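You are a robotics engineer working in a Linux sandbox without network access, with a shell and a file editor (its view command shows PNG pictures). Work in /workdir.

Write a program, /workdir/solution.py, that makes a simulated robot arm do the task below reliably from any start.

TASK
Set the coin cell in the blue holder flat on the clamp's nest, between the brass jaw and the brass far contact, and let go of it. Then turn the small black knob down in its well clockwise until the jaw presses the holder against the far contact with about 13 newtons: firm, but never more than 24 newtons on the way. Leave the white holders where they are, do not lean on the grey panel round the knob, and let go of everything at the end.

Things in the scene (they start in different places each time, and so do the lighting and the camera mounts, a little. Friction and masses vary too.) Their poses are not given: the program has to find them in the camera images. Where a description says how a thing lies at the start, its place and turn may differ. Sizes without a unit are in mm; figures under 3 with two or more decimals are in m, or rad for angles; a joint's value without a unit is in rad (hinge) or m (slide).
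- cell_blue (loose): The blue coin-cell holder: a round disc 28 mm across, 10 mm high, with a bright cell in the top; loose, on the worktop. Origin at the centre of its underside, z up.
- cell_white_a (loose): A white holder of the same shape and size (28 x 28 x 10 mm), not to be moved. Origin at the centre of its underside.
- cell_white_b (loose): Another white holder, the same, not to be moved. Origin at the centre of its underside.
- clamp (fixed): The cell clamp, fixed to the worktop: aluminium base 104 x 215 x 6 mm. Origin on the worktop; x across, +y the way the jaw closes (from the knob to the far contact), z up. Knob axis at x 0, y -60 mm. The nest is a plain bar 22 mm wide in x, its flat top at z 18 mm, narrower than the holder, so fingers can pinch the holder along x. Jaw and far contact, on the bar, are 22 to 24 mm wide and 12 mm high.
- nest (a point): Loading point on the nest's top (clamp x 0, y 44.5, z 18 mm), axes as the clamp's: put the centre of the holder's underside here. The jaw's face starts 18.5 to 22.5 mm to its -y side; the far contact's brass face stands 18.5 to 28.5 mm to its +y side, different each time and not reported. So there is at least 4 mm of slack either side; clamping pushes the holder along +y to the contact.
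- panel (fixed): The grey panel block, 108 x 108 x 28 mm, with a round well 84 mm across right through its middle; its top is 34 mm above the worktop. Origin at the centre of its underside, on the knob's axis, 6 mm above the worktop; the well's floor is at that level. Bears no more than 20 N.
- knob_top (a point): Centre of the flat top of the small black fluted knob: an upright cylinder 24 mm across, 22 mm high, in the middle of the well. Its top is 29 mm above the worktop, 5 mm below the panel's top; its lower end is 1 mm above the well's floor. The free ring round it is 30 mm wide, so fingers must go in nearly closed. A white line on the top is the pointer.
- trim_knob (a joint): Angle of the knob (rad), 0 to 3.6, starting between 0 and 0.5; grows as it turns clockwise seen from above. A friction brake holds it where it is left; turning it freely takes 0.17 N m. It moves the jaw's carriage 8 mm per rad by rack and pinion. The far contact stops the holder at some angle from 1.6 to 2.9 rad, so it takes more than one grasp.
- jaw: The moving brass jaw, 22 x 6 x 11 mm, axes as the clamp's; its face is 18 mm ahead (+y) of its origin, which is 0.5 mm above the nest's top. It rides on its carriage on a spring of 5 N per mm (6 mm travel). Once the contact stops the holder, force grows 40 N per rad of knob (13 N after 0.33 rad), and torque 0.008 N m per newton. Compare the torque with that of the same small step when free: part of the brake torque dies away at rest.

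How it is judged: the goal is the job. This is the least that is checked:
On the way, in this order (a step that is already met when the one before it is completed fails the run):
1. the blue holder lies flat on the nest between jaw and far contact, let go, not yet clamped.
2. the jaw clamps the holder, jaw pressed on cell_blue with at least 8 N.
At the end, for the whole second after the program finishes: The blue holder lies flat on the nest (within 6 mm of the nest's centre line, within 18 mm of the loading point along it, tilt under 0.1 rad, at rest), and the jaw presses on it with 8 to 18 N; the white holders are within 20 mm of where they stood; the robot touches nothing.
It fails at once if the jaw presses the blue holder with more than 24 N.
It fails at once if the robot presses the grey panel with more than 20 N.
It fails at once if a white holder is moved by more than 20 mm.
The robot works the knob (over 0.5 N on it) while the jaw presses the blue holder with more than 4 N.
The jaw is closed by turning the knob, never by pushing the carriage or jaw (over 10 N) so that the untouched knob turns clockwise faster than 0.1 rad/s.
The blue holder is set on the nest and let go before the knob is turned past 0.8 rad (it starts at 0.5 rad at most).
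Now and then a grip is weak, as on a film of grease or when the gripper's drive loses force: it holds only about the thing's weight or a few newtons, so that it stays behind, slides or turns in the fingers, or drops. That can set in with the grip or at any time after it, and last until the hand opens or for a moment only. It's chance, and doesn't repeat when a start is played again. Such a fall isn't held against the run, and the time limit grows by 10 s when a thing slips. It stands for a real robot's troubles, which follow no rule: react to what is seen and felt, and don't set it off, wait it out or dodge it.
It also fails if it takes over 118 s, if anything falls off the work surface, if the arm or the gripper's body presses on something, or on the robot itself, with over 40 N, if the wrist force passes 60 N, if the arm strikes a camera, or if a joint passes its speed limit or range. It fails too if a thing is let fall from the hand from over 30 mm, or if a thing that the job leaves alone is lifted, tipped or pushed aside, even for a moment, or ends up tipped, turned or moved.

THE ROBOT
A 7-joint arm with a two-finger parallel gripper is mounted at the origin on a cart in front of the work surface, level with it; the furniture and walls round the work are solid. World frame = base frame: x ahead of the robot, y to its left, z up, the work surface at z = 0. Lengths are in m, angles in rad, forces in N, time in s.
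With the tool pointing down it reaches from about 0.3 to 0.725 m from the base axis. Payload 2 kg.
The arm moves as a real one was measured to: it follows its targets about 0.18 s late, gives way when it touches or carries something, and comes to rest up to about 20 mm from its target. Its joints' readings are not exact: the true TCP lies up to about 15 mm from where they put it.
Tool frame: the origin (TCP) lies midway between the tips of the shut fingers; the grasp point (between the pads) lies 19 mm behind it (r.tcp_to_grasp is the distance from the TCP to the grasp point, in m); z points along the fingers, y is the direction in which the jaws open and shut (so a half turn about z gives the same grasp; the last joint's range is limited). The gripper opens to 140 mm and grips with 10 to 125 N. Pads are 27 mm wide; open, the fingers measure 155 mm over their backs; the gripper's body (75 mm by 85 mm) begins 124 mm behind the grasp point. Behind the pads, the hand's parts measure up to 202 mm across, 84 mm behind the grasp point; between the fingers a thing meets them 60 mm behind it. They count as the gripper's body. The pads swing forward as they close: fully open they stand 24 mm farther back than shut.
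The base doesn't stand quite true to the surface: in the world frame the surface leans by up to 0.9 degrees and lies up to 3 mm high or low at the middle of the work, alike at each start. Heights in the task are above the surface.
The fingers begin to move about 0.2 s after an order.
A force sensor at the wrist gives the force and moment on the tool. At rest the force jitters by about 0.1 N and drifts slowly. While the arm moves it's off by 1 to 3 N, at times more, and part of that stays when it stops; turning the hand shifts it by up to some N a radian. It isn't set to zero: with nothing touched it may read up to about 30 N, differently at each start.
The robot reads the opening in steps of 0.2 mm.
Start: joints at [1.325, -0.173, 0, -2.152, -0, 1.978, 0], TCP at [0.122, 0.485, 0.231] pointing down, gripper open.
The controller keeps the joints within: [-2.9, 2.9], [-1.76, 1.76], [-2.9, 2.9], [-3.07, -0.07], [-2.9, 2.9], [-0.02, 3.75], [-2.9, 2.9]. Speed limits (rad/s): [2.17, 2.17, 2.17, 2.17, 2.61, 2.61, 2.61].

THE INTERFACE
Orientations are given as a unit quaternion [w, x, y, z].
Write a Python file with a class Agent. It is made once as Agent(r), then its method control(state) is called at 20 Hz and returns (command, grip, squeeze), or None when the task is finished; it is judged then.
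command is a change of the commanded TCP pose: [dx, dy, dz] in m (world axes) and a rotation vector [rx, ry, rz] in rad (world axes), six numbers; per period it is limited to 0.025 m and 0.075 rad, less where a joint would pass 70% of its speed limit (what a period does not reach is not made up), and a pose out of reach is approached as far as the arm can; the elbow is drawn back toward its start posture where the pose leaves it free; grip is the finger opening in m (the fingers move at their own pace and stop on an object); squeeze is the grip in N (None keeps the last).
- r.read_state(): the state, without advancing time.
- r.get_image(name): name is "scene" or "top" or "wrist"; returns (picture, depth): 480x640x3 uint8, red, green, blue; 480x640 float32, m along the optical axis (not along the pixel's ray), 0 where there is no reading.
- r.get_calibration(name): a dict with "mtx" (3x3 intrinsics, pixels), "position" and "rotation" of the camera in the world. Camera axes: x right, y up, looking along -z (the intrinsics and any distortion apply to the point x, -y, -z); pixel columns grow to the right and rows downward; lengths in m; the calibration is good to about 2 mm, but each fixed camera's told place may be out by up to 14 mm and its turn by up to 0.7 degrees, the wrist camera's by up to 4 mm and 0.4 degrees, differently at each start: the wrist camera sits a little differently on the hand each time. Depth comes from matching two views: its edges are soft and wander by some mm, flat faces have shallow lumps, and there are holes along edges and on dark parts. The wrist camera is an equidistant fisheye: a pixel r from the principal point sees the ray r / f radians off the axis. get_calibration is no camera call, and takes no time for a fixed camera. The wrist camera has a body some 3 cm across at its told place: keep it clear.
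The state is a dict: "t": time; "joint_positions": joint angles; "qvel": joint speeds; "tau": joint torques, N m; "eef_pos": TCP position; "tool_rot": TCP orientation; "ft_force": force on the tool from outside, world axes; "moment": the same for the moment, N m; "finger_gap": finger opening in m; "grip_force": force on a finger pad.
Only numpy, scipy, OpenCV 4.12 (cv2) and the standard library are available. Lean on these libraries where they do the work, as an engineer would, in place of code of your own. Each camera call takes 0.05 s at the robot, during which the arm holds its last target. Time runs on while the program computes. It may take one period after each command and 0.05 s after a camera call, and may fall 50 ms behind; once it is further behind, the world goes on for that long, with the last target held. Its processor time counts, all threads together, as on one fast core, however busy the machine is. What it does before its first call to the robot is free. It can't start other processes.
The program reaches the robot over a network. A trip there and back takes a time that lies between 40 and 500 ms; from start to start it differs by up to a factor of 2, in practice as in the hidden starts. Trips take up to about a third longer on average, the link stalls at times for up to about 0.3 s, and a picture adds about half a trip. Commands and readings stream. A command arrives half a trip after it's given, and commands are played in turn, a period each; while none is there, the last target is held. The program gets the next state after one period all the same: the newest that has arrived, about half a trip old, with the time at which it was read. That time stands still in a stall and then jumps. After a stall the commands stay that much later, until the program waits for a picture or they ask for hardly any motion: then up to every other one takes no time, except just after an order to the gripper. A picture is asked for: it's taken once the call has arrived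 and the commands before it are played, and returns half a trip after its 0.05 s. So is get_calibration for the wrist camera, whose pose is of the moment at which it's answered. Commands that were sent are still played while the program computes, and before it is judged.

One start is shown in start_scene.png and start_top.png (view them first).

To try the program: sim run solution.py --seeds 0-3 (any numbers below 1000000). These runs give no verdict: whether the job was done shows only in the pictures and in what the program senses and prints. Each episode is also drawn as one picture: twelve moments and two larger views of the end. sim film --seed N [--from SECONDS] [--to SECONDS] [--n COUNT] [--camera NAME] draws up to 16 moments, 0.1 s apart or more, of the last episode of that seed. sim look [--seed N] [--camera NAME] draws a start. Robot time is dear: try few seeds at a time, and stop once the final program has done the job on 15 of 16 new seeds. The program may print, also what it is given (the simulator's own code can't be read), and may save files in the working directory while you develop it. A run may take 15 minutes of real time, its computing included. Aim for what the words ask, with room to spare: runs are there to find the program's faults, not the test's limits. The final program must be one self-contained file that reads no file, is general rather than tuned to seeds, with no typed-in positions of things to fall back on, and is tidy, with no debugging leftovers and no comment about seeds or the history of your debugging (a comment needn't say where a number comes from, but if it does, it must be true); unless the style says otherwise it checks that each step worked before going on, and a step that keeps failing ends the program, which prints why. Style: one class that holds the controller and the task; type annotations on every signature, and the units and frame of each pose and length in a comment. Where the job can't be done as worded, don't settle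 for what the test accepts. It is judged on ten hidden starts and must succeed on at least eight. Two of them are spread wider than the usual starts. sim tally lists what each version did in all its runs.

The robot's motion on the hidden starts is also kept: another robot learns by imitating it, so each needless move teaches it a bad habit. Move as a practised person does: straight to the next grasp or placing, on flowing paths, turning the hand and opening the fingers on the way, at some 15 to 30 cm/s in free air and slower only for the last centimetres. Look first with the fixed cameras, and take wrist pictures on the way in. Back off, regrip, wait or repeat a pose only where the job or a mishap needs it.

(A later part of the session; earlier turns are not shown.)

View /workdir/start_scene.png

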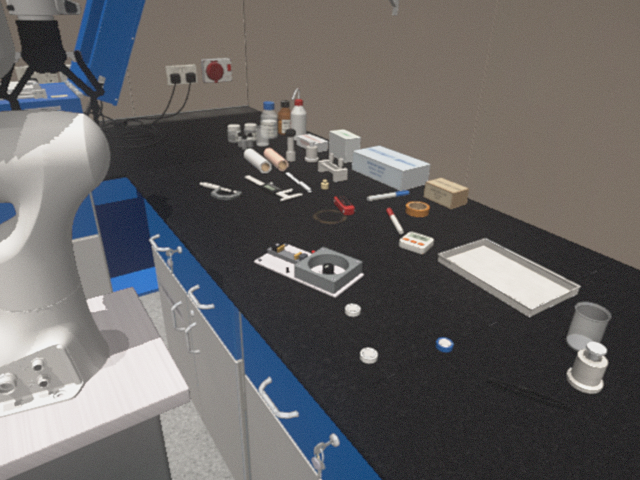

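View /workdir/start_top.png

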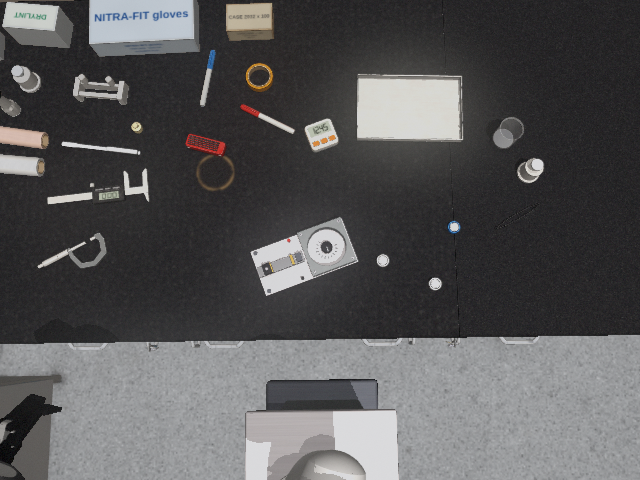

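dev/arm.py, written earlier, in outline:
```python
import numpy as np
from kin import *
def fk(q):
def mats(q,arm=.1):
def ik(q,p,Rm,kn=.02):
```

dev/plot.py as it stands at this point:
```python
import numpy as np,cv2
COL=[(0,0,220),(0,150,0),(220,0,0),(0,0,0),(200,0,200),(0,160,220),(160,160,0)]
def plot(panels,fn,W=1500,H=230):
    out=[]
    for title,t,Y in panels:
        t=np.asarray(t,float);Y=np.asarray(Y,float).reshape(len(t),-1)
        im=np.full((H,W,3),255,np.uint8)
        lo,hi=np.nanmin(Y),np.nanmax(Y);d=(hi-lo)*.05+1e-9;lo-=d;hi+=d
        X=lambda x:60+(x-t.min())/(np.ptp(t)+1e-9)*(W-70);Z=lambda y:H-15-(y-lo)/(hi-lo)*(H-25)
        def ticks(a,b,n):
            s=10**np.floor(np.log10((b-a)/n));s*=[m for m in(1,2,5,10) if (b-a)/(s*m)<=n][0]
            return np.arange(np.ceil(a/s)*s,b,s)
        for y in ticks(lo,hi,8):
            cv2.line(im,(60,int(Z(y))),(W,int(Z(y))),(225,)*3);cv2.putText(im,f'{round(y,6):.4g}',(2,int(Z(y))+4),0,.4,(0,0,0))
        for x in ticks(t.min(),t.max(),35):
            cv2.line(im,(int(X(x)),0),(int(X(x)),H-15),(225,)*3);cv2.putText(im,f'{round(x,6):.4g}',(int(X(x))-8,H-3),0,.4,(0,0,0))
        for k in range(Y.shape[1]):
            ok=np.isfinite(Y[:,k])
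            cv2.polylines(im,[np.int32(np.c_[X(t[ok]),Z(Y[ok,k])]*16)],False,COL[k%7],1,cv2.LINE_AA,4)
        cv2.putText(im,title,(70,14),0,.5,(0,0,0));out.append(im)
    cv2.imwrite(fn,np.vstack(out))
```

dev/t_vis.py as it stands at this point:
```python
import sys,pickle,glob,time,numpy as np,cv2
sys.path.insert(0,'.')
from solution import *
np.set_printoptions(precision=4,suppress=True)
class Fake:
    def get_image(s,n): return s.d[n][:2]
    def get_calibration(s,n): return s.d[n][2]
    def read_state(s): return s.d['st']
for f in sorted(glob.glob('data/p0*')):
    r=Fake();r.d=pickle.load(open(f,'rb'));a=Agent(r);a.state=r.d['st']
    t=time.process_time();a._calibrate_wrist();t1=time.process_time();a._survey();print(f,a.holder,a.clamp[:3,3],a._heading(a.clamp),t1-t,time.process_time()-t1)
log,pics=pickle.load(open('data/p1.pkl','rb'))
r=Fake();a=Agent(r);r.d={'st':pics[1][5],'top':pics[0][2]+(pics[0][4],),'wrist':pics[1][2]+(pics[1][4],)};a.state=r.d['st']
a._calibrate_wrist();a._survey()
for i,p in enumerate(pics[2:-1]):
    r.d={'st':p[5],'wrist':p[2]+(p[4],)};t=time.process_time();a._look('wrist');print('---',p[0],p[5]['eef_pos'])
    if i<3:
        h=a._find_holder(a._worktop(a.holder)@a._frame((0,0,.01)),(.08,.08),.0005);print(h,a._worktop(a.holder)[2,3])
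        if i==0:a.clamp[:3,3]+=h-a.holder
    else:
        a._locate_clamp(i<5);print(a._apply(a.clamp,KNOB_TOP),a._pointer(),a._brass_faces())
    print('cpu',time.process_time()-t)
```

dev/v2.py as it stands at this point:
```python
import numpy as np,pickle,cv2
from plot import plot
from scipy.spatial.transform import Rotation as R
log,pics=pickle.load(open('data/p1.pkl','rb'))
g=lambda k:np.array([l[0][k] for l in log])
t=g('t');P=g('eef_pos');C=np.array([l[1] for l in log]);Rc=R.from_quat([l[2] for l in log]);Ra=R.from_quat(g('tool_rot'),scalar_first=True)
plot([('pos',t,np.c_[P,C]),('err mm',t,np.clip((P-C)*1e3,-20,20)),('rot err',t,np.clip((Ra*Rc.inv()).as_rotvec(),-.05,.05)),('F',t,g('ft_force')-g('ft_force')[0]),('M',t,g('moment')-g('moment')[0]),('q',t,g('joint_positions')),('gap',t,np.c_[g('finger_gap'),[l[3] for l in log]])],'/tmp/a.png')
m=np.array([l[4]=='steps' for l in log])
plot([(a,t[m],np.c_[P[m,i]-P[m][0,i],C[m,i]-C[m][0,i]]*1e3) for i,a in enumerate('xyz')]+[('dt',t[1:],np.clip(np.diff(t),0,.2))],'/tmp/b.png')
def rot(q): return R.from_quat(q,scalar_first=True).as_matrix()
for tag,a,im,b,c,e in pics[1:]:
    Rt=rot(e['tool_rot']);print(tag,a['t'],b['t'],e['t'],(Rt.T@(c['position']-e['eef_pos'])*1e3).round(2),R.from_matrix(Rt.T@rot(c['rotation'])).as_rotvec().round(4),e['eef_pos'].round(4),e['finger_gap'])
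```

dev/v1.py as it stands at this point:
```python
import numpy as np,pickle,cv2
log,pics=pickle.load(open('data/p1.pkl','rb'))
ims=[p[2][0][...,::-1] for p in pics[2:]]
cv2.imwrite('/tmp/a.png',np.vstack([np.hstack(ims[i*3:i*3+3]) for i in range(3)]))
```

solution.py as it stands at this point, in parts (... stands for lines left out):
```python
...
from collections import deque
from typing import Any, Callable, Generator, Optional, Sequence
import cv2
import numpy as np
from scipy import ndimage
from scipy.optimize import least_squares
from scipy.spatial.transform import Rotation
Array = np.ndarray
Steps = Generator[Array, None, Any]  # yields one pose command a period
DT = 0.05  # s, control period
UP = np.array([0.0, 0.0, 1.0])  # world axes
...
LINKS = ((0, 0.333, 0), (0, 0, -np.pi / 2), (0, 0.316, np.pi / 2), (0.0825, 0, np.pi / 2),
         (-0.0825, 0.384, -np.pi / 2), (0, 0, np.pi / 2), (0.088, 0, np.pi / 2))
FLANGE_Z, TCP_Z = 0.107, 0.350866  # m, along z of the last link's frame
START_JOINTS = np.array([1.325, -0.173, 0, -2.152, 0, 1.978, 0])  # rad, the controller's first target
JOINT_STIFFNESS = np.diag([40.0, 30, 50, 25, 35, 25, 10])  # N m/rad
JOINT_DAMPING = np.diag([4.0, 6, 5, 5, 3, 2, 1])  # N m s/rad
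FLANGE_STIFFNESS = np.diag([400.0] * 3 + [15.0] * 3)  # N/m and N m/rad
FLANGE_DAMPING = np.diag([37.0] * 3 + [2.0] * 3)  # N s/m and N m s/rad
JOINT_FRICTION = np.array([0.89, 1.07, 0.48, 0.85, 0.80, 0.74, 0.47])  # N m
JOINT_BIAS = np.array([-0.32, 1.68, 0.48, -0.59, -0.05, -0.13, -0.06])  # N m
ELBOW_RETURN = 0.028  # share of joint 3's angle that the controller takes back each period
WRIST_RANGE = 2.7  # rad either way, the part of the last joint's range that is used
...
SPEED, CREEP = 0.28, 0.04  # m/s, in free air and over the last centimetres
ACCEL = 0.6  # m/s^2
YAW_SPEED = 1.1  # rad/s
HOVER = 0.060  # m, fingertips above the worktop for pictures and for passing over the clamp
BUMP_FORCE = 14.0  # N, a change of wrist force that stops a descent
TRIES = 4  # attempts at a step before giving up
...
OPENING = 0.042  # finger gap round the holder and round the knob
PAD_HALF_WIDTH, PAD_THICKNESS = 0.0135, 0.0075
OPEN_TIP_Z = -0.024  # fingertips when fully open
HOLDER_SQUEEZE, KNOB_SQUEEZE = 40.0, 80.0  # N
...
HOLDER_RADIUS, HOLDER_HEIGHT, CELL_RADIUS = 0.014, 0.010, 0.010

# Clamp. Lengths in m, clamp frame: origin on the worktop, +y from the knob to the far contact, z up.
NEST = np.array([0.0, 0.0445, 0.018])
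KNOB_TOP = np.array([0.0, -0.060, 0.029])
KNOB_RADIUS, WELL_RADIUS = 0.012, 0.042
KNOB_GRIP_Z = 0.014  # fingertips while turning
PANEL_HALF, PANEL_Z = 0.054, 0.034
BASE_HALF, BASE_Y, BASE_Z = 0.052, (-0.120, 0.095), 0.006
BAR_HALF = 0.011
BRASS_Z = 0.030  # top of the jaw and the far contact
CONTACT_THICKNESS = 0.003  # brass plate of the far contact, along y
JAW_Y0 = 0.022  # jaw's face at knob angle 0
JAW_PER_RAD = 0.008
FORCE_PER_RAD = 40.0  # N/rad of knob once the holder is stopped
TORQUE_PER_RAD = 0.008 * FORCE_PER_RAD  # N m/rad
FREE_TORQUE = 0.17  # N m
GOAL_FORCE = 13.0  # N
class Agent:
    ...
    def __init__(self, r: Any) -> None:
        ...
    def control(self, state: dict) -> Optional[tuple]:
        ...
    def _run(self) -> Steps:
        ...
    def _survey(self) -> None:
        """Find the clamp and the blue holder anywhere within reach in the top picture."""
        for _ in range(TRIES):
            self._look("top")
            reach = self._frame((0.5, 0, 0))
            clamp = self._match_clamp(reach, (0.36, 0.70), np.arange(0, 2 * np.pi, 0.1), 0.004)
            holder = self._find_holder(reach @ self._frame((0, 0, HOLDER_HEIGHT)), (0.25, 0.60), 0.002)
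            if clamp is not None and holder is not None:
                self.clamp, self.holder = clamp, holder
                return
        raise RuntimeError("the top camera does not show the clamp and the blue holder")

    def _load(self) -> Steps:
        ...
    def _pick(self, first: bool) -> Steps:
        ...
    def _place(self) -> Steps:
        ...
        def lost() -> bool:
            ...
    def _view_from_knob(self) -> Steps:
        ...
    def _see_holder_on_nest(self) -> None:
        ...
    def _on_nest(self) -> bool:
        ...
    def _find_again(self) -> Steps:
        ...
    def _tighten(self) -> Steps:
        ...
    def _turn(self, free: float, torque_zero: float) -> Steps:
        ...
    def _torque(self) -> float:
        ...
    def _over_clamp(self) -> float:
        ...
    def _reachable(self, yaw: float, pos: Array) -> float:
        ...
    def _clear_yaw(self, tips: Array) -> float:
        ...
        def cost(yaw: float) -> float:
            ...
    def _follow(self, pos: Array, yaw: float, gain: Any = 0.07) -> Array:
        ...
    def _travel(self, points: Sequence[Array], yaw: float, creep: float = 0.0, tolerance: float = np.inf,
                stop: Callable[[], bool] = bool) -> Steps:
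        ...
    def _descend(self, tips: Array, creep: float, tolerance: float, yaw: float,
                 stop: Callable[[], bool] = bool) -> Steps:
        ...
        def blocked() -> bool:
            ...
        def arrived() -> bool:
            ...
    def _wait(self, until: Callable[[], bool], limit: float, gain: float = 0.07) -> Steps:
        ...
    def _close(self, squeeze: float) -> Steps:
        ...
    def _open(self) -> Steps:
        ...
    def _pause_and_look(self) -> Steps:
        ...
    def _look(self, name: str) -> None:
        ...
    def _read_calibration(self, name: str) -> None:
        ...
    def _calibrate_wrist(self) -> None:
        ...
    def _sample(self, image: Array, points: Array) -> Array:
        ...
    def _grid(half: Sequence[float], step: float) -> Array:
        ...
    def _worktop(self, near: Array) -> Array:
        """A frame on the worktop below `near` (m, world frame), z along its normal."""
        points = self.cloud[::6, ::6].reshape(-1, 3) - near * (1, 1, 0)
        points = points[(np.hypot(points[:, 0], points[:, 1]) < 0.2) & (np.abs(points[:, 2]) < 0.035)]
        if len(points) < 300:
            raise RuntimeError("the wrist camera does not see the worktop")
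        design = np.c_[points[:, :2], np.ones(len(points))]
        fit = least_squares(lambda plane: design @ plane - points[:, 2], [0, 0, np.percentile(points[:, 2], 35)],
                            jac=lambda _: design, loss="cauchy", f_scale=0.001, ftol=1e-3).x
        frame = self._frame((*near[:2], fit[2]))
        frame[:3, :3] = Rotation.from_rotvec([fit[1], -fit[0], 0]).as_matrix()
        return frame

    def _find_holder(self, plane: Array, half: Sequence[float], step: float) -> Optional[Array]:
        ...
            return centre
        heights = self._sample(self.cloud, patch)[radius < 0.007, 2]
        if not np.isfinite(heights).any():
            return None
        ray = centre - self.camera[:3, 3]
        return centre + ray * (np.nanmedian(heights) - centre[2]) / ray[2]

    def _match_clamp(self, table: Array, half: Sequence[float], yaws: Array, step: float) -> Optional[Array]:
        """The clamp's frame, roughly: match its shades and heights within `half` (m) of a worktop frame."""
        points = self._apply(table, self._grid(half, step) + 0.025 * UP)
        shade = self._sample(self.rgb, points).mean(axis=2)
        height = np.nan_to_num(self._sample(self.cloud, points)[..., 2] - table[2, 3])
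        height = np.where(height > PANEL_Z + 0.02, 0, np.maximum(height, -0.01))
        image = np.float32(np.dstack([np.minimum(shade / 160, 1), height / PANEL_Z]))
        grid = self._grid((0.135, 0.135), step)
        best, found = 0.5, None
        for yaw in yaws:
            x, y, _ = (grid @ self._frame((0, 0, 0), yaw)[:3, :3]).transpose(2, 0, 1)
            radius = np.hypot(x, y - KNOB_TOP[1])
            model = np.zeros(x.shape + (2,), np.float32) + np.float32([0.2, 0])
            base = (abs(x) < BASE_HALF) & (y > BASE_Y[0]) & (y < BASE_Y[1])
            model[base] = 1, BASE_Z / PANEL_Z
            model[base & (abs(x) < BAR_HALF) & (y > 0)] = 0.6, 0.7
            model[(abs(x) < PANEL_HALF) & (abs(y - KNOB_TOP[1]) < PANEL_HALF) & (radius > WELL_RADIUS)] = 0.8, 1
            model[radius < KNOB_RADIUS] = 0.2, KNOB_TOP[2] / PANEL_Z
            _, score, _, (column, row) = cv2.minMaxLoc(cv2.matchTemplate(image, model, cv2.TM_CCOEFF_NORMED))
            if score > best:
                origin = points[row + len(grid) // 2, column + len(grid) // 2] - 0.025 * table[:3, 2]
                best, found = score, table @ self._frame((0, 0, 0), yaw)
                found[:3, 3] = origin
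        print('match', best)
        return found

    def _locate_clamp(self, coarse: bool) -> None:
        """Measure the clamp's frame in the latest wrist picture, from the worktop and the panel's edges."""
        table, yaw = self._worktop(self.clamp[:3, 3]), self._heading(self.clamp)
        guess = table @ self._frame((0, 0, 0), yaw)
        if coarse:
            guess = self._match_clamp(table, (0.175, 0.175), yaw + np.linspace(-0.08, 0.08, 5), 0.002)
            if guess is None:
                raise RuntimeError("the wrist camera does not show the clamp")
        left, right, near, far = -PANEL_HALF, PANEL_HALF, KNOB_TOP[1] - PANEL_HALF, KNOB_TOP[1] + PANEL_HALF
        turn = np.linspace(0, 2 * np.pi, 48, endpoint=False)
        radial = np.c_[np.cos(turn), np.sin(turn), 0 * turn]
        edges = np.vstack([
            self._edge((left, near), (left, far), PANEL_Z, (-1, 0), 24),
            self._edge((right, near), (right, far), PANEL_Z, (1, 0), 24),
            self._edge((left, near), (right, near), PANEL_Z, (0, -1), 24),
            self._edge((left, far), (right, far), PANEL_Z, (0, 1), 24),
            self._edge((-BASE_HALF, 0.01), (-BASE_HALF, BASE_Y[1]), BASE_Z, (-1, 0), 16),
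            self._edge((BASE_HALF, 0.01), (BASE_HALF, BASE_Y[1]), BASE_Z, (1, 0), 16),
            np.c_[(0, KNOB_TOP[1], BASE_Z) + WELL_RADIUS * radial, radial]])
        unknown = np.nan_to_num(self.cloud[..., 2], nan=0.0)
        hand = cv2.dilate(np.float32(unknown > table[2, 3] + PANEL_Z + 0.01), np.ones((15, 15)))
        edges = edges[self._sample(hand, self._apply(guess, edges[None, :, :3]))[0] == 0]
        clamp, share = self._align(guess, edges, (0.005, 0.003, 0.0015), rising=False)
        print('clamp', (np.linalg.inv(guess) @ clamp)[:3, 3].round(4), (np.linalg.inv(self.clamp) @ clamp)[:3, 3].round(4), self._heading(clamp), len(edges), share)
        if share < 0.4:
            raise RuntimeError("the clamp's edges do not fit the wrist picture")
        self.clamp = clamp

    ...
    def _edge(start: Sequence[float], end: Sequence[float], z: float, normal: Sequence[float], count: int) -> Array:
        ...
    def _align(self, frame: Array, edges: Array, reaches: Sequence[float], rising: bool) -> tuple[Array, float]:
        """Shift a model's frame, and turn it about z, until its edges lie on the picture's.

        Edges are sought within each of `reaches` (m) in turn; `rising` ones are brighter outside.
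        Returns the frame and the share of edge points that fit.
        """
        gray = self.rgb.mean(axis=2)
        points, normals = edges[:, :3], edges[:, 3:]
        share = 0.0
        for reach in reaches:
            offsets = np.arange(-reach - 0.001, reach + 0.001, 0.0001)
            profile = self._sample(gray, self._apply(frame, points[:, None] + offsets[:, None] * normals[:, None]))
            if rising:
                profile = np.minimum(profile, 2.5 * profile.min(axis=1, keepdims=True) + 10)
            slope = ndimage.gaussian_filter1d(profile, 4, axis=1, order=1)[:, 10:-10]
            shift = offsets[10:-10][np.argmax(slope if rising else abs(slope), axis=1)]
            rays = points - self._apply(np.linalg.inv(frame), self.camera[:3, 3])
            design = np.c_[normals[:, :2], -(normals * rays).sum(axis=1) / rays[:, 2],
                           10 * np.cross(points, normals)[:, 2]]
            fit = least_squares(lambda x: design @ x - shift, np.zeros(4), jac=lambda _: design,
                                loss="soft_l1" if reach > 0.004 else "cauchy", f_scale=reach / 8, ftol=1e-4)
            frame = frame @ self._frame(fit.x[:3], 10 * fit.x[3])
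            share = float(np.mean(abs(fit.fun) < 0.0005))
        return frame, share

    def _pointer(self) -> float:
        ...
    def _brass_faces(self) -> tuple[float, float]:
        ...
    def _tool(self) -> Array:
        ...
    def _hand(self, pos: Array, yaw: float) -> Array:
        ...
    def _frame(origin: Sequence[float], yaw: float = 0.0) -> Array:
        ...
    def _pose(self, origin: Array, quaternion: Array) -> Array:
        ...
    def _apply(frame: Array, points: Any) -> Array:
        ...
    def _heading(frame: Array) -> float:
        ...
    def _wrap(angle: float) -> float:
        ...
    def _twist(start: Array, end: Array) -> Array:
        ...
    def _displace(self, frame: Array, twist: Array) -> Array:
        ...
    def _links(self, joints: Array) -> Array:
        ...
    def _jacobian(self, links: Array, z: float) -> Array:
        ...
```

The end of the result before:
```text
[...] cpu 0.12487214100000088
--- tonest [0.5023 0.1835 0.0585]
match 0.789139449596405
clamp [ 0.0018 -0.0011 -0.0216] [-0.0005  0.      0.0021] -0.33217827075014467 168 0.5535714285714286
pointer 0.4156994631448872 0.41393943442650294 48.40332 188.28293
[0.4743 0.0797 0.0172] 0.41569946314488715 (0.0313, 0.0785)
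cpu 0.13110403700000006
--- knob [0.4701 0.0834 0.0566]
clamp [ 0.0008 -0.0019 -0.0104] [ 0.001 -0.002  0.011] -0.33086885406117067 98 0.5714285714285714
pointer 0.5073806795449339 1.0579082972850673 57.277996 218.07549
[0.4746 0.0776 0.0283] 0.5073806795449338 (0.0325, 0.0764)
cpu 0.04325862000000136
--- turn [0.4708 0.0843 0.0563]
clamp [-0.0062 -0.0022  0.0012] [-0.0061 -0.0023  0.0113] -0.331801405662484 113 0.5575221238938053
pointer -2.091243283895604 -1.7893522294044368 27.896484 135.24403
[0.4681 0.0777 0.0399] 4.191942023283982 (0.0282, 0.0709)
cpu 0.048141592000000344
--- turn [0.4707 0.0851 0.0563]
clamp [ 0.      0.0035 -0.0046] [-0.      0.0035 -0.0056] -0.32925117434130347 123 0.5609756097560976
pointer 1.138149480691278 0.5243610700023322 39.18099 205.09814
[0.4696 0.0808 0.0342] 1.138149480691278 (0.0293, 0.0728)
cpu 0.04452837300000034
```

```bash
cd /workdir; cat > dev/t2.py <<'E'
exec(open('dev/t_vis.py').read().split('for f in')[0])
log,pics=pickle.load(open('data/p1.pkl','rb'))
r=Fake();a=Agent(r);r.d={'st':pics[1][5],'top':pics[0][2]+(pics[0][4],),'wrist':pics[1][2]+(pics[1][4],)};a.state=r.d['st']
a._look('wrist');out=[]
T=a._tool()
g=a._grid((.03,.09),.0002);im=a._sample(a.rgb,a._apply(T,g+(0,0,-.024)));im=(255*(im/255)**.5)
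im[150-67]=im[150+67]=(255,0,0);im[:,100]=im[:,800]=(255,0,0)
cv2.imwrite('/tmp/b.png',cv2.resize(im[...,::-1],None,fx=2,fy=2))
p=pics[6];r.d={'st':p[5],'wrist':p[2]+(p[4],)};a._look('wrist')
print(a._worktop(np.array([.495,.137,0])))
F=a._frame((.4945,.1365,.007),-.331)
for z in (.006,.034,.03):
    g=a._grid((.07,.135),.00025);im=a._sample(a.rgb,a._apply(F,g+(0,0,z)))
    for k in range(0,len(im),40): im[k,::4]=(255,0,0)
    for k in range(20,im.shape[1],40): im[::4,k]=(255,0,0)
    im[280]=(0,255,0);im[:,540]=(0,255,0)
    out.append(im[...,::-1])
cv2.imwrite('/tmp/a.png',np.vstack(out))
E
python3 dev/t2.py
```

View /tmp/a.png

View /tmp/b.png

```text
[[ 0.9999  0.     -0.0105  0.495 ]
 [ 0.      1.      0.0078  0.137 ]
 [ 0.0105 -0.0078  0.9999  0.0069]
 [ 0.      0.      0.      1.    ]]
[ WARN:0@1.216] global loadsave.cpp:1063 imwrite_ Unsupported depth image for selected encoder is fallbacked to CV_8U.
```

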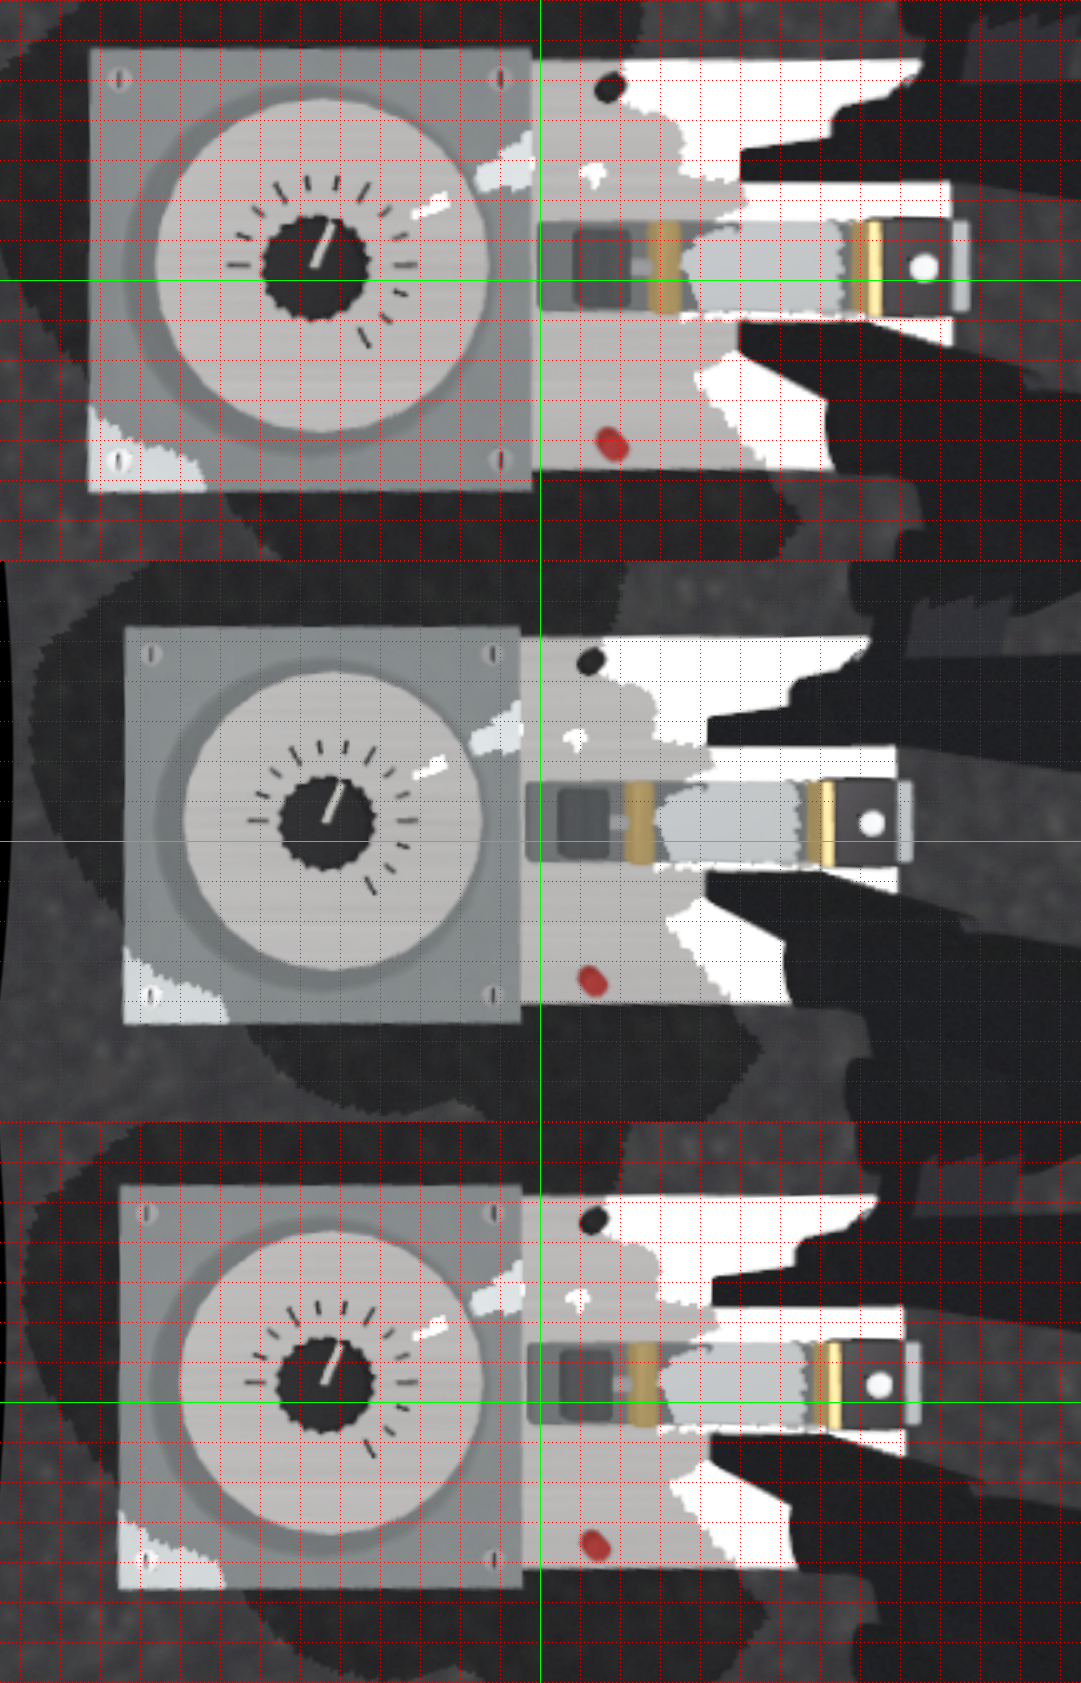

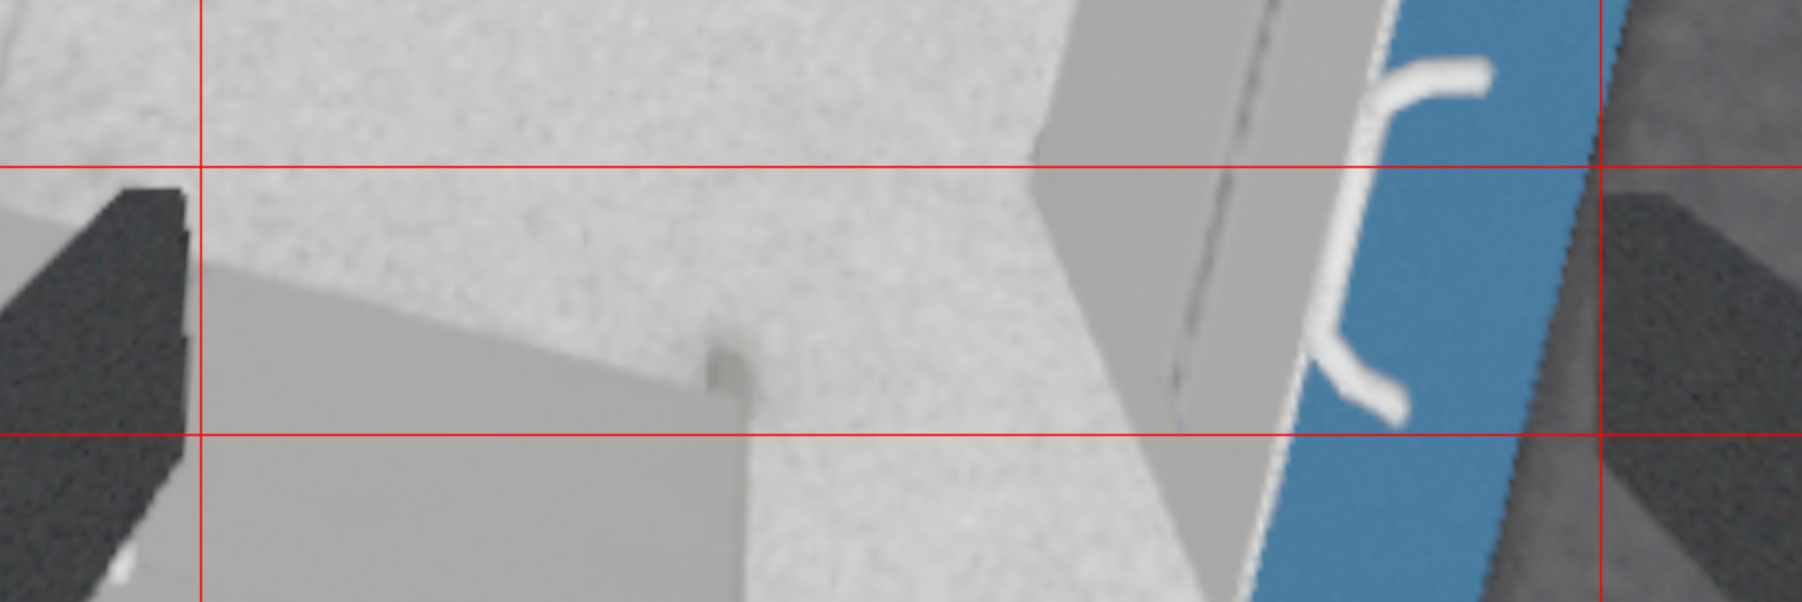

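```bash
cd /workdir; python3 - <<'E'
import re
s=open('solution.py').read()
s=s.replace("PANEL_HALF, PANEL_Z = 0.054, 0.034","PANEL_HALF, PANEL_Z = 0.050, 0.034  # the square top as it shows in pictures")
s=s.replace("(-0.120, 0.095)","(-0.115, 0.100)")
a=s.index("    def _match_clamp");b=s.index("    def _locate_clamp")
s=s[:a]+'''    def _match_clamp(self, table: Array, half: Sequence[float], step: float) -> Optional[Array]:
        """The clamp's frame, roughly, from shades and heights within `half` (m) of a frame on the worktop.

        The round well gives the place, and the rest of the clamp the turn.
        """
        def seen(points: Array) -> Array:
            points = self._apply(table, points + 0.025 * UP)
            height = np.nan_to_num(self._sample(self.cloud, points)[..., 2] - table[2, 3])
            height = np.where(height > PANEL_Z + 0.02, 0, np.maximum(height, -0.01))
            shade = np.minimum(self._sample(self.rgb, points).mean(axis=2) / 160, 1)
            return np.float32(np.dstack([shade, height / PANEL_Z]))

        def expected(points: Array) -> Array:
            x, y = abs(points[..., 0]), points[..., 1]
            radius = np.hypot(x, y - KNOB_TOP[1])
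            model = np.zeros(x.shape + (2,), np.float32) + np.float32([0.2, 0])
            base = (x < BASE_HALF) & (y > BASE_Y[0]) & (y < BASE_Y[1])
            model[base] = 1, BASE_Z / PANEL_Z
            model[base & (x < BAR_HALF) & (y > 0)] = 0.6, 0.7
            model[(x < PANEL_HALF) & (abs(y - KNOB_TOP[1]) < PANEL_HALF) & (radius > WELL_RADIUS)] = 0.8, 1
            model[radius < KNOB_RADIUS] = 0.2, KNOB_TOP[2] / PANEL_Z
            return model

        axis = KNOB_TOP * (1, 1, 0)
        area, well = self._grid(half, step), self._grid((0.036, 0.036), step)
        score = cv2.matchTemplate(seen(area), expected(well + axis), cv2.TM_CCOEFF_NORMED)
        outline = self._grid((0.07, 0.13), 0.006)
        model = expected(outline)
        best, found = 0.5, None
        for _ in range(3):
            _, _, _, (column, row) = cv2.minMaxLoc(score)
            cv2.circle(score, (column, row), len(well) // 3, 0, -1)
            knob = area[row + len(well) // 2, column + len(well) // 2]
            middle = 0.0
            for turns in (np.arange(-np.pi, np.pi, 0.25), np.linspace(-0.15, 0.15, 11)):
                frames = [self._frame(knob, middle + turn) @ self._frame(-axis) for turn in turns]
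                views = np.split(seen(np.vstack([self._apply(frame, outline) for frame in frames])), len(frames))
                fits = [cv2.matchTemplate(view, model, cv2.TM_CCOEFF_NORMED).item() for view in views]
                middle += turns[np.argmax(fits)]
            if max(fits) > best:
                best, found = max(fits), table @ frames[np.argmax(fits)]
            if best > 0.7:
                break
        print('match', best)
        return found

'''+s[b:]
s=s.replace("(0.36, 0.70), np.arange(0, 2 * np.pi, 0.1), 0.004)","(0.30, 0.60), 0.003)")
s=s.replace("self._match_clamp(table, (0.175, 0.175), yaw + np.linspace(-0.08, 0.08, 5), 0.002)","self._match_clamp(guess @ self._frame(KNOB_TOP * (1, 1, 0)), (0.08, 0.08), 0.0015)")
s=s.replace("if rising:\n","if rising and reach > 0.004:\n")
s=s.replace('''        fit = least_squares(lambda plane: design @ plane - points[:, 2], [0, 0, np.percentile(points[:, 2], 35)],
                            jac=lambda _: design, loss="cauchy", f_scale=0.001, ftol=1e-3).x
''','''        level = np.percentile(points[:, 2], 35)
        fit = self._robust_fit(design, points[:, 2] - level, 0.001) + (0, 0, level)
''')
s=s.replace('''            fit = least_squares(lambda x: design @ x - shift, np.zeros(4), jac=lambda _: design,
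                                loss="soft_l1" if reach > 0.004 else "cauchy", f_scale=reach / 8, ftol=1e-4)
            frame = frame @ self._frame(fit.x[:3], 10 * fit.x[3])
            share = float(np.mean(abs(fit.fun) < 0.0005))
        return frame, share
''','''            fit = self._robust_fit(design, shift, reach / 6)
            frame = frame @ self._frame(fit[:3], fit[3])
            share = float(np.mean(abs(design @ fit - shift) < 0.0006))
        return frame, share

    @staticmethod
    def _robust_fit(design: Array, values: Array, noise: float) -> Array:
        """Linear least squares that pays little heed to values off by much more than `noise`."""
        fit = np.zeros(design.shape[1])
        for loss in ("soft_l1", "cauchy"):
            fit = least_squares(lambda x: (design @ x - values) / noise, fit, jac=lambda _: design / noise,
                                loss=loss, ftol=1e-4).x
        return fit
''')
s=s.replace("10 * np.cross(points, normals)","np.cross(points, normals)")
open('solution.py','w').write(s)
E
OMP_NUM_THREADS=1 OPENBLAS_NUM_THREADS=1 python3 dev/t_vis.py
```

```text
mount [0.0056 0.0001 0.0089] 0.6875 3
match 0.866998016834259
data/p0_24672.pkl [ 0.4985 -0.0023  0.01  ] [0.5526 0.1618 0.    ] 0.32840734641020686 0.036084892000000035 0.18765245099999994
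mount [ 0.0035 -0.0023  0.0033] 0.7916666666666666 3
match 0.8743425607681274
data/p0_27326.pkl [ 0.4927 -0.0586  0.01  ] [0.4912 0.1401 0.    ] -0.3615926535897931 0.028971458999999977 0.1948540350000001
mount [ 0.0022 -0.002   0.0053] 0.8541666666666666 3
match 0.858767032623291
data/p0_4971.pkl [ 0.5588 -0.2911  0.01  ] [0.5643 0.1768 0.    ] 0.07840734641020689 0.027047058000000068 0.27251317399999997
mount [ 0.0026 -0.0009  0.0007] 1.0 3
match 0.8240776062011719
data/p0_62719.pkl [ 0.4272 -0.1259  0.01  ] [0.5551 0.1118 0.    ] -0.2715926535897931 0.06066379399999988 0.306974399
mount [ 0.0039 -0.0026  0.0045] 0.8541666666666666 3
match 0.8743425607681274
--- toholder [ 0.4837 -0.0599  0.1094]
[ 0.4952 -0.0655  0.0219] 0.01209730614110737
cpu 0.036376141999999945
--- low [ 0.4872 -0.0601  0.047 ]
[ 0.495  -0.0643  0.0213] 0.01151074602798088
cpu 0.036557720999999876
--- tonest [0.4779 0.041  0.1059]
[ 0.4961 -0.0636  0.0233] 0.013510832848718065
cpu 0.035895946999999984
--- tonest [0.5013 0.1835 0.0874]
match 0.835473358631134
clamp [ 0.0015 -0.0002 -0.0028] [-0.0013  0.0043 -0.0031] -0.3332655500110868 170 0.9470588235294117
pointer 0.4094839328880645 0.41796154236074007 40.481445 168.09312
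[0.474  0.0812 0.0381] 0.4094839328880646 (0.0249, 0.0686)
cpu 0.1689463579999999
--- tonest [0.5023 0.1835 0.0585]
match 0.8230258822441101
clamp [ 0.0008  0.0002 -0.0025] [-0.0002  0.0002 -0.    ] -0.33394709551970103 167 0.9580838323353293
pointer 0.41430524013948705 0.40577843193924557 48.332684 188.00067
[0.4738 0.0815 0.038 ] 0.4143052401394871 (0.0247, 0.0683)
cpu 0.16930167499999982
--- knob [0.4701 0.0834 0.0566]
clamp [-0.0003 -0.0011 -0.0023] [-0.0003 -0.0011  0.    ] -0.33645211178961326 95 0.6736842105263158
pointer 0.41498831664984387 0.4468123167905786 58.28125 226.33002
[0.4731 0.0807 0.0382] 0.4149883166498438 (0.0244, 0.0667)
cpu 0.04731240399999992
--- turn [0.4708 0.0843 0.0563]
clamp [-0.0038 -0.0001 -0.0027] [-0.0038 -0.0001 -0.0007] -0.32934778133491643 117 0.7777777777777778
pointer 0.3845491953304502 0.40626946872187464 25.015625 188.58757
[0.47   0.0819 0.0378] 0.38454919533045007 (0.0247, 0.0682)
cpu 0.04911608699999981
--- turn [0.4707 0.0851 0.0563]
clamp [-0.0004  0.0036 -0.0025] [-0.0004  0.0036  0.0004] -0.3324015964084955 127 0.8346456692913385
pointer 0.4086662606036996 0.37054734226787023 39.765625 207.15689
[0.4707 0.0854 0.038 ] 0.4086662606036995 (0.025, 0.0681)
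cpu 0.044432828999999785
```

```bash
cd /workdir; python3 - <<'E'
s=open('solution.py').read()
s=s.replace("gray = self.rgb.mean(axis=2)","red = self.rgb[..., 0].copy()").replace("self._sample(gray,","self._sample(red,")
open('solution.py','w').write(s)
E
OMP_NUM_THREADS=1 OPENBLAS_NUM_THREADS=1 python3 dev/t_vis.py | grep -v -e cpu -e match
```

```text
mount [ 0.0015  0.0027 -0.0006] 1.0 3
data/p0_24672.pkl [ 0.4985 -0.0023  0.01  ] [0.5526 0.1618 0.    ] 0.32840734641020686 0.02395284999999997 0.18087609600000004
mount [ 0.002  -0.0009 -0.0013] 1.0 3
data/p0_27326.pkl [ 0.4927 -0.0586  0.01  ] [0.4912 0.1401 0.    ] -0.3615926535897931 0.021044475000000062 0.18021194499999993
mount [-0.0003 -0.     -0.0019] 1.0 3
data/p0_4971.pkl [ 0.5588 -0.2911  0.01  ] [0.5643 0.1768 0.    ] 0.07840734641020689 0.01967053299999999 0.17947971799999995
mount [ 0.0026 -0.0009  0.0007] 1.0 3
data/p0_62719.pkl [ 0.4272 -0.1259  0.01  ] [0.5551 0.1118 0.    ] -0.2715926535897931 0.03560725400000009 0.29987424000000007
mount [ 0.002  -0.001  -0.0012] 1.0 3
--- toholder [ 0.4837 -0.0599  0.1094]
[ 0.4942 -0.0632  0.0162] 0.006419120902989257
--- low [ 0.4872 -0.0601  0.047 ]
[ 0.494  -0.062   0.0156] 0.005840175680063858
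--- tonest [0.4779 0.041  0.1059]
[ 0.4953 -0.0612  0.0176] 0.007834465494353265
--- tonest [0.5013 0.1835 0.0874]
clamp [ 0.0015 -0.0001 -0.0028] [-0.0014  0.0044 -0.003 ] -0.33283937821433435 170 0.9470588235294117
pointer 0.40948663260891577 0.41724257701631623 40.48177 168.16261
[0.4731 0.0836 0.0324] 0.4094866326089157 (0.0249, 0.0686)
--- tonest [0.5023 0.1835 0.0585]
clamp [ 0.0008  0.0002 -0.0025] [-0.0003  0.0002 -0.    ] -0.3334279985414205 167 0.9580838323353293
pointer 0.4143540340881848 0.40608203841259627 48.329426 188.02473
[0.4728 0.0839 0.0324] 0.41435403408818483 (0.0247, 0.0683)
--- knob [0.4701 0.0834 0.0566]
clamp [-0.0003 -0.0011 -0.0022] [-0.0003 -0.0011  0.    ] -0.33589971312585004 95 0.6736842105263158
pointer 0.41519203609703503 0.45212751931643536 58.270832 226.56668
[0.4721 0.083  0.0325] 0.41519203609703514 (0.0244, 0.0667)
--- turn [0.4708 0.0843 0.0563]
clamp [-0.0005 -0.0002 -0.0028] [-0.0004 -0.0002 -0.0009] -0.3285351610874222 120 0.775
pointer 0.38493108558693123 0.405156413049555 25.011068 187.67944
[0.4721 0.0829 0.032 ] 0.38493108558693123 (0.0247, 0.0682)
--- turn [0.4707 0.0851 0.0563]
clamp [-0.0004  0.0002 -0.0025] [-0.0004  0.0002  0.0004] -0.3315721589260145 129 0.8294573643410853
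pointer 0.40895980652629366 0.3686531782541805 39.765625 207.1618
[0.4718 0.0832 0.0322] 0.4089598065262936 (0.025, 0.0681)
```

```bash
cd /workdir; cat > dev/t_mot.py <<'E'
import sys,numpy as np
sys.path.insert(0,'.')
import solution as S
from arm import *
from plot import plot
np.set_printoptions(precision=1,suppress=True,linewidth=200)
def run(seed,show=False):
    rng=np.random.default_rng(seed);trip=rng.choice([2,3,4,6]);f=S.JOINT_FRICTION*rng.uniform(.8,1.2,7);b=S.JOINT_BIAS+rng.normal(0,.1,7)
    a=S.Agent(None);a.lag=trip+3;q=Q0.copy();v=np.zeros(7);fr=np.zeros(7);qd=Q0.copy();p,Rm=fk(Q0);pipe=[Q0]*(trip+2);log=[];res=[]
    h=np.array([rng.uniform(.4,.62),rng.uniform(-.3,0),.06]);n=np.array([rng.uniform(.45,.6),rng.uniform(.1,.25),.06]);yaw=1.57+rng.uniform(-.4,.4)
    def look():
        yield from a._wait(bool,.15)
        for i in range(int(trip*1.5)+1): yield None
        a.path.extend([a.path[-1]]*40)
    def task():
        yield from a._travel([h+.35*(a.pos-h)*(1,1,0)+.08*S.UP,h],yaw);yield from look()
        g=h+np.r_[rng.uniform(-.015,.015,2),-.055];yield from a._descend(g,.016,.003,yaw);yield from a._wait(bool,.3,0.);res.append((fk(q)[0]-g)*1e3)
        yield from a._travel([np.r_[a.pos[:2],.06],n],yaw);yield from look()
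        g=n+np.r_[rng.uniform(-.006,.006,2),-.042];t0=len(log);yield from a._descend(g,.019,.0018,yaw);yield from a._wait(bool,.3,0.);res.append((fk(q)[0]-g)*1e3)
        L=np.array(log[t0:]);m=L[:,2]<g[2]+.014;res.append(np.r_[np.abs(L[m,:2]-g[:2]).max(0)*1e3,(len(log)-t0)/20])
        k=n-np.array([np.cos(yaw),np.sin(yaw),0])*.086-(0,0,.005)
        yield from a._travel([np.r_[a.pos[:2],.055],k],yaw);yield from look()
        g=k-np.array([np.cos(yaw),np.sin(yaw),0])*.018-(0,0,.041);yield from a._descend(g,.02,.003,yaw);yield from a._wait(bool,.3,0.);res.append((fk(q)[0]-g)*1e3)
    G=task();cur=Q0
    while True:
        pp,RR=fk(q);a.state=dict(joint_positions=q.copy(),eef_pos=pp,tool_rot=R.from_matrix(RR).as_quat(scalar_first=True),ft_force=np.zeros(3),t=len(log)/20)
        c=next(G,'x')
        if isinstance(c,str):break
        if c is not None: p=p+c[:3];Rm=R.from_rotvec(c[3:]).as_matrix()@Rm;qd=ik(qd,p,Rm,.028)
        pipe.append(qd);nxt=pipe.pop(0);M,K,D=mats(q,.06)
        for i in range(4): q,v=step(q,v,cur+(nxt-cur)*(i+1)/4,M,K,D,f,b,.0125,fr)
        cur=nxt;log.append(np.r_[pp,a.pos,a.error[:3],a.trim[:3],p,R.from_matrix(RR@a.path[-1][:3,:3].T).as_rotvec()])
    L=np.array(log);t=np.arange(len(L))/20
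    if show: plot([('z',t,L[:,[2,5,14]].clip(0,.1)),('speed',t[1:],np.c_[np.linalg.norm(np.diff(L[:,:3],axis=0),axis=1),np.linalg.norm(np.diff(L[:,3:6],axis=0),axis=1)]*20),('err',t,L[:,6:9].clip(-.008,.008)*1e3),('trim',t,L[:,9:12]*1e3),('rot',t,L[:,15:17])],'/tmp/a.png')
    print(trip,*res,t[-1]);return np.ravel(res)
X=np.array([run(s,s==0) for s in range(14)]);print(np.sqrt((X**2).mean(0)))
E
OMP_NUM_THREADS=1 python3 dev/t_mot.py
```

View /tmp/a.png

```text
6 [-0.2  0.4 -1.1] [ 0.4  0.7 -0.4] [0.6 1.1 1.9] [-0.2  0.8 -1.9] 12.55
3 [-0.1  0.8 -0.6] [-0.6 -0.1 -0.8] [1.4 0.3 1.4] [-0.1  1.  -1.2] 12.5
6 [-0.2 -0.4  0.7] [ 0.2 -0.6 -1.2] [0.8 0.6 1.6] [-2.1  0.9  0.1] 12.2
6 [-0.9 -0.3 -0.2] [-0.8 -1.6 -1.2] [0.8 1.9 1.8] [-1.1 -0.3  0.6] 14.0
4 [ 0.2 -0.4  1.5] [-0.4  0.4 -0.4] [0.9 1.3 1.6] [-0.5  1.2 -1.2] 11.7
4 [-1.1  1.  -0.7] [-1.1 -1.2 -1.1] [1.1 1.5 1.8] [-0.9  0.8 -1. ] 13.15
3 [ 1.1 -0.3  0.4] [-0.3  0.4 -0.5] [0.5 0.6 1.5] [-1.  -0.3 -1.6] 13.35
6 [-0.6  0.7  1.1] [-0.7  0.4 -1.4] [0.7 0.5 1.6] [-0.7  1.  -1.4] 12.25
4 [-0.3  0.5 -0.7] [ 0.1 -0.6 -0.4] [0.9 0.8 1.4] [-0.1  1.5 -2.1] 13.0
3 [-0.3 -0.6  0. ] [ 0.8 -0.6 -1.2] [1.8 1.2 1.6] [ 0.   0.8 -2. ] 12.4
6 [-0.2 -0.7 -0.2] [ 2.1 -0.8 -0.1] [2.3 0.7 1.9] [-1.   2.1 -1.2] 14.0
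2 [-0.1  1.8 -0.1] [-0.7 -0.8 -1.5] [0.7 0.8 1.5] [-0.6  0.3 -1.1] 11.9
4 [-1.  -0.8  0.2] [-0.5 -0.4 -1.3] [1.  0.5 1.4] [-0.6  1.8 -1.2] 12.35
6 [-0.5  0.7  1.5] [-1.3  0.3 -1. ] [2.  0.2 1.8] [-1.2  0.3 -0.2] 13.45
[0.6 0.8 0.8 0.9 0.7 1.  1.2 1.  1.6 0.9 1.1 1.3]
```

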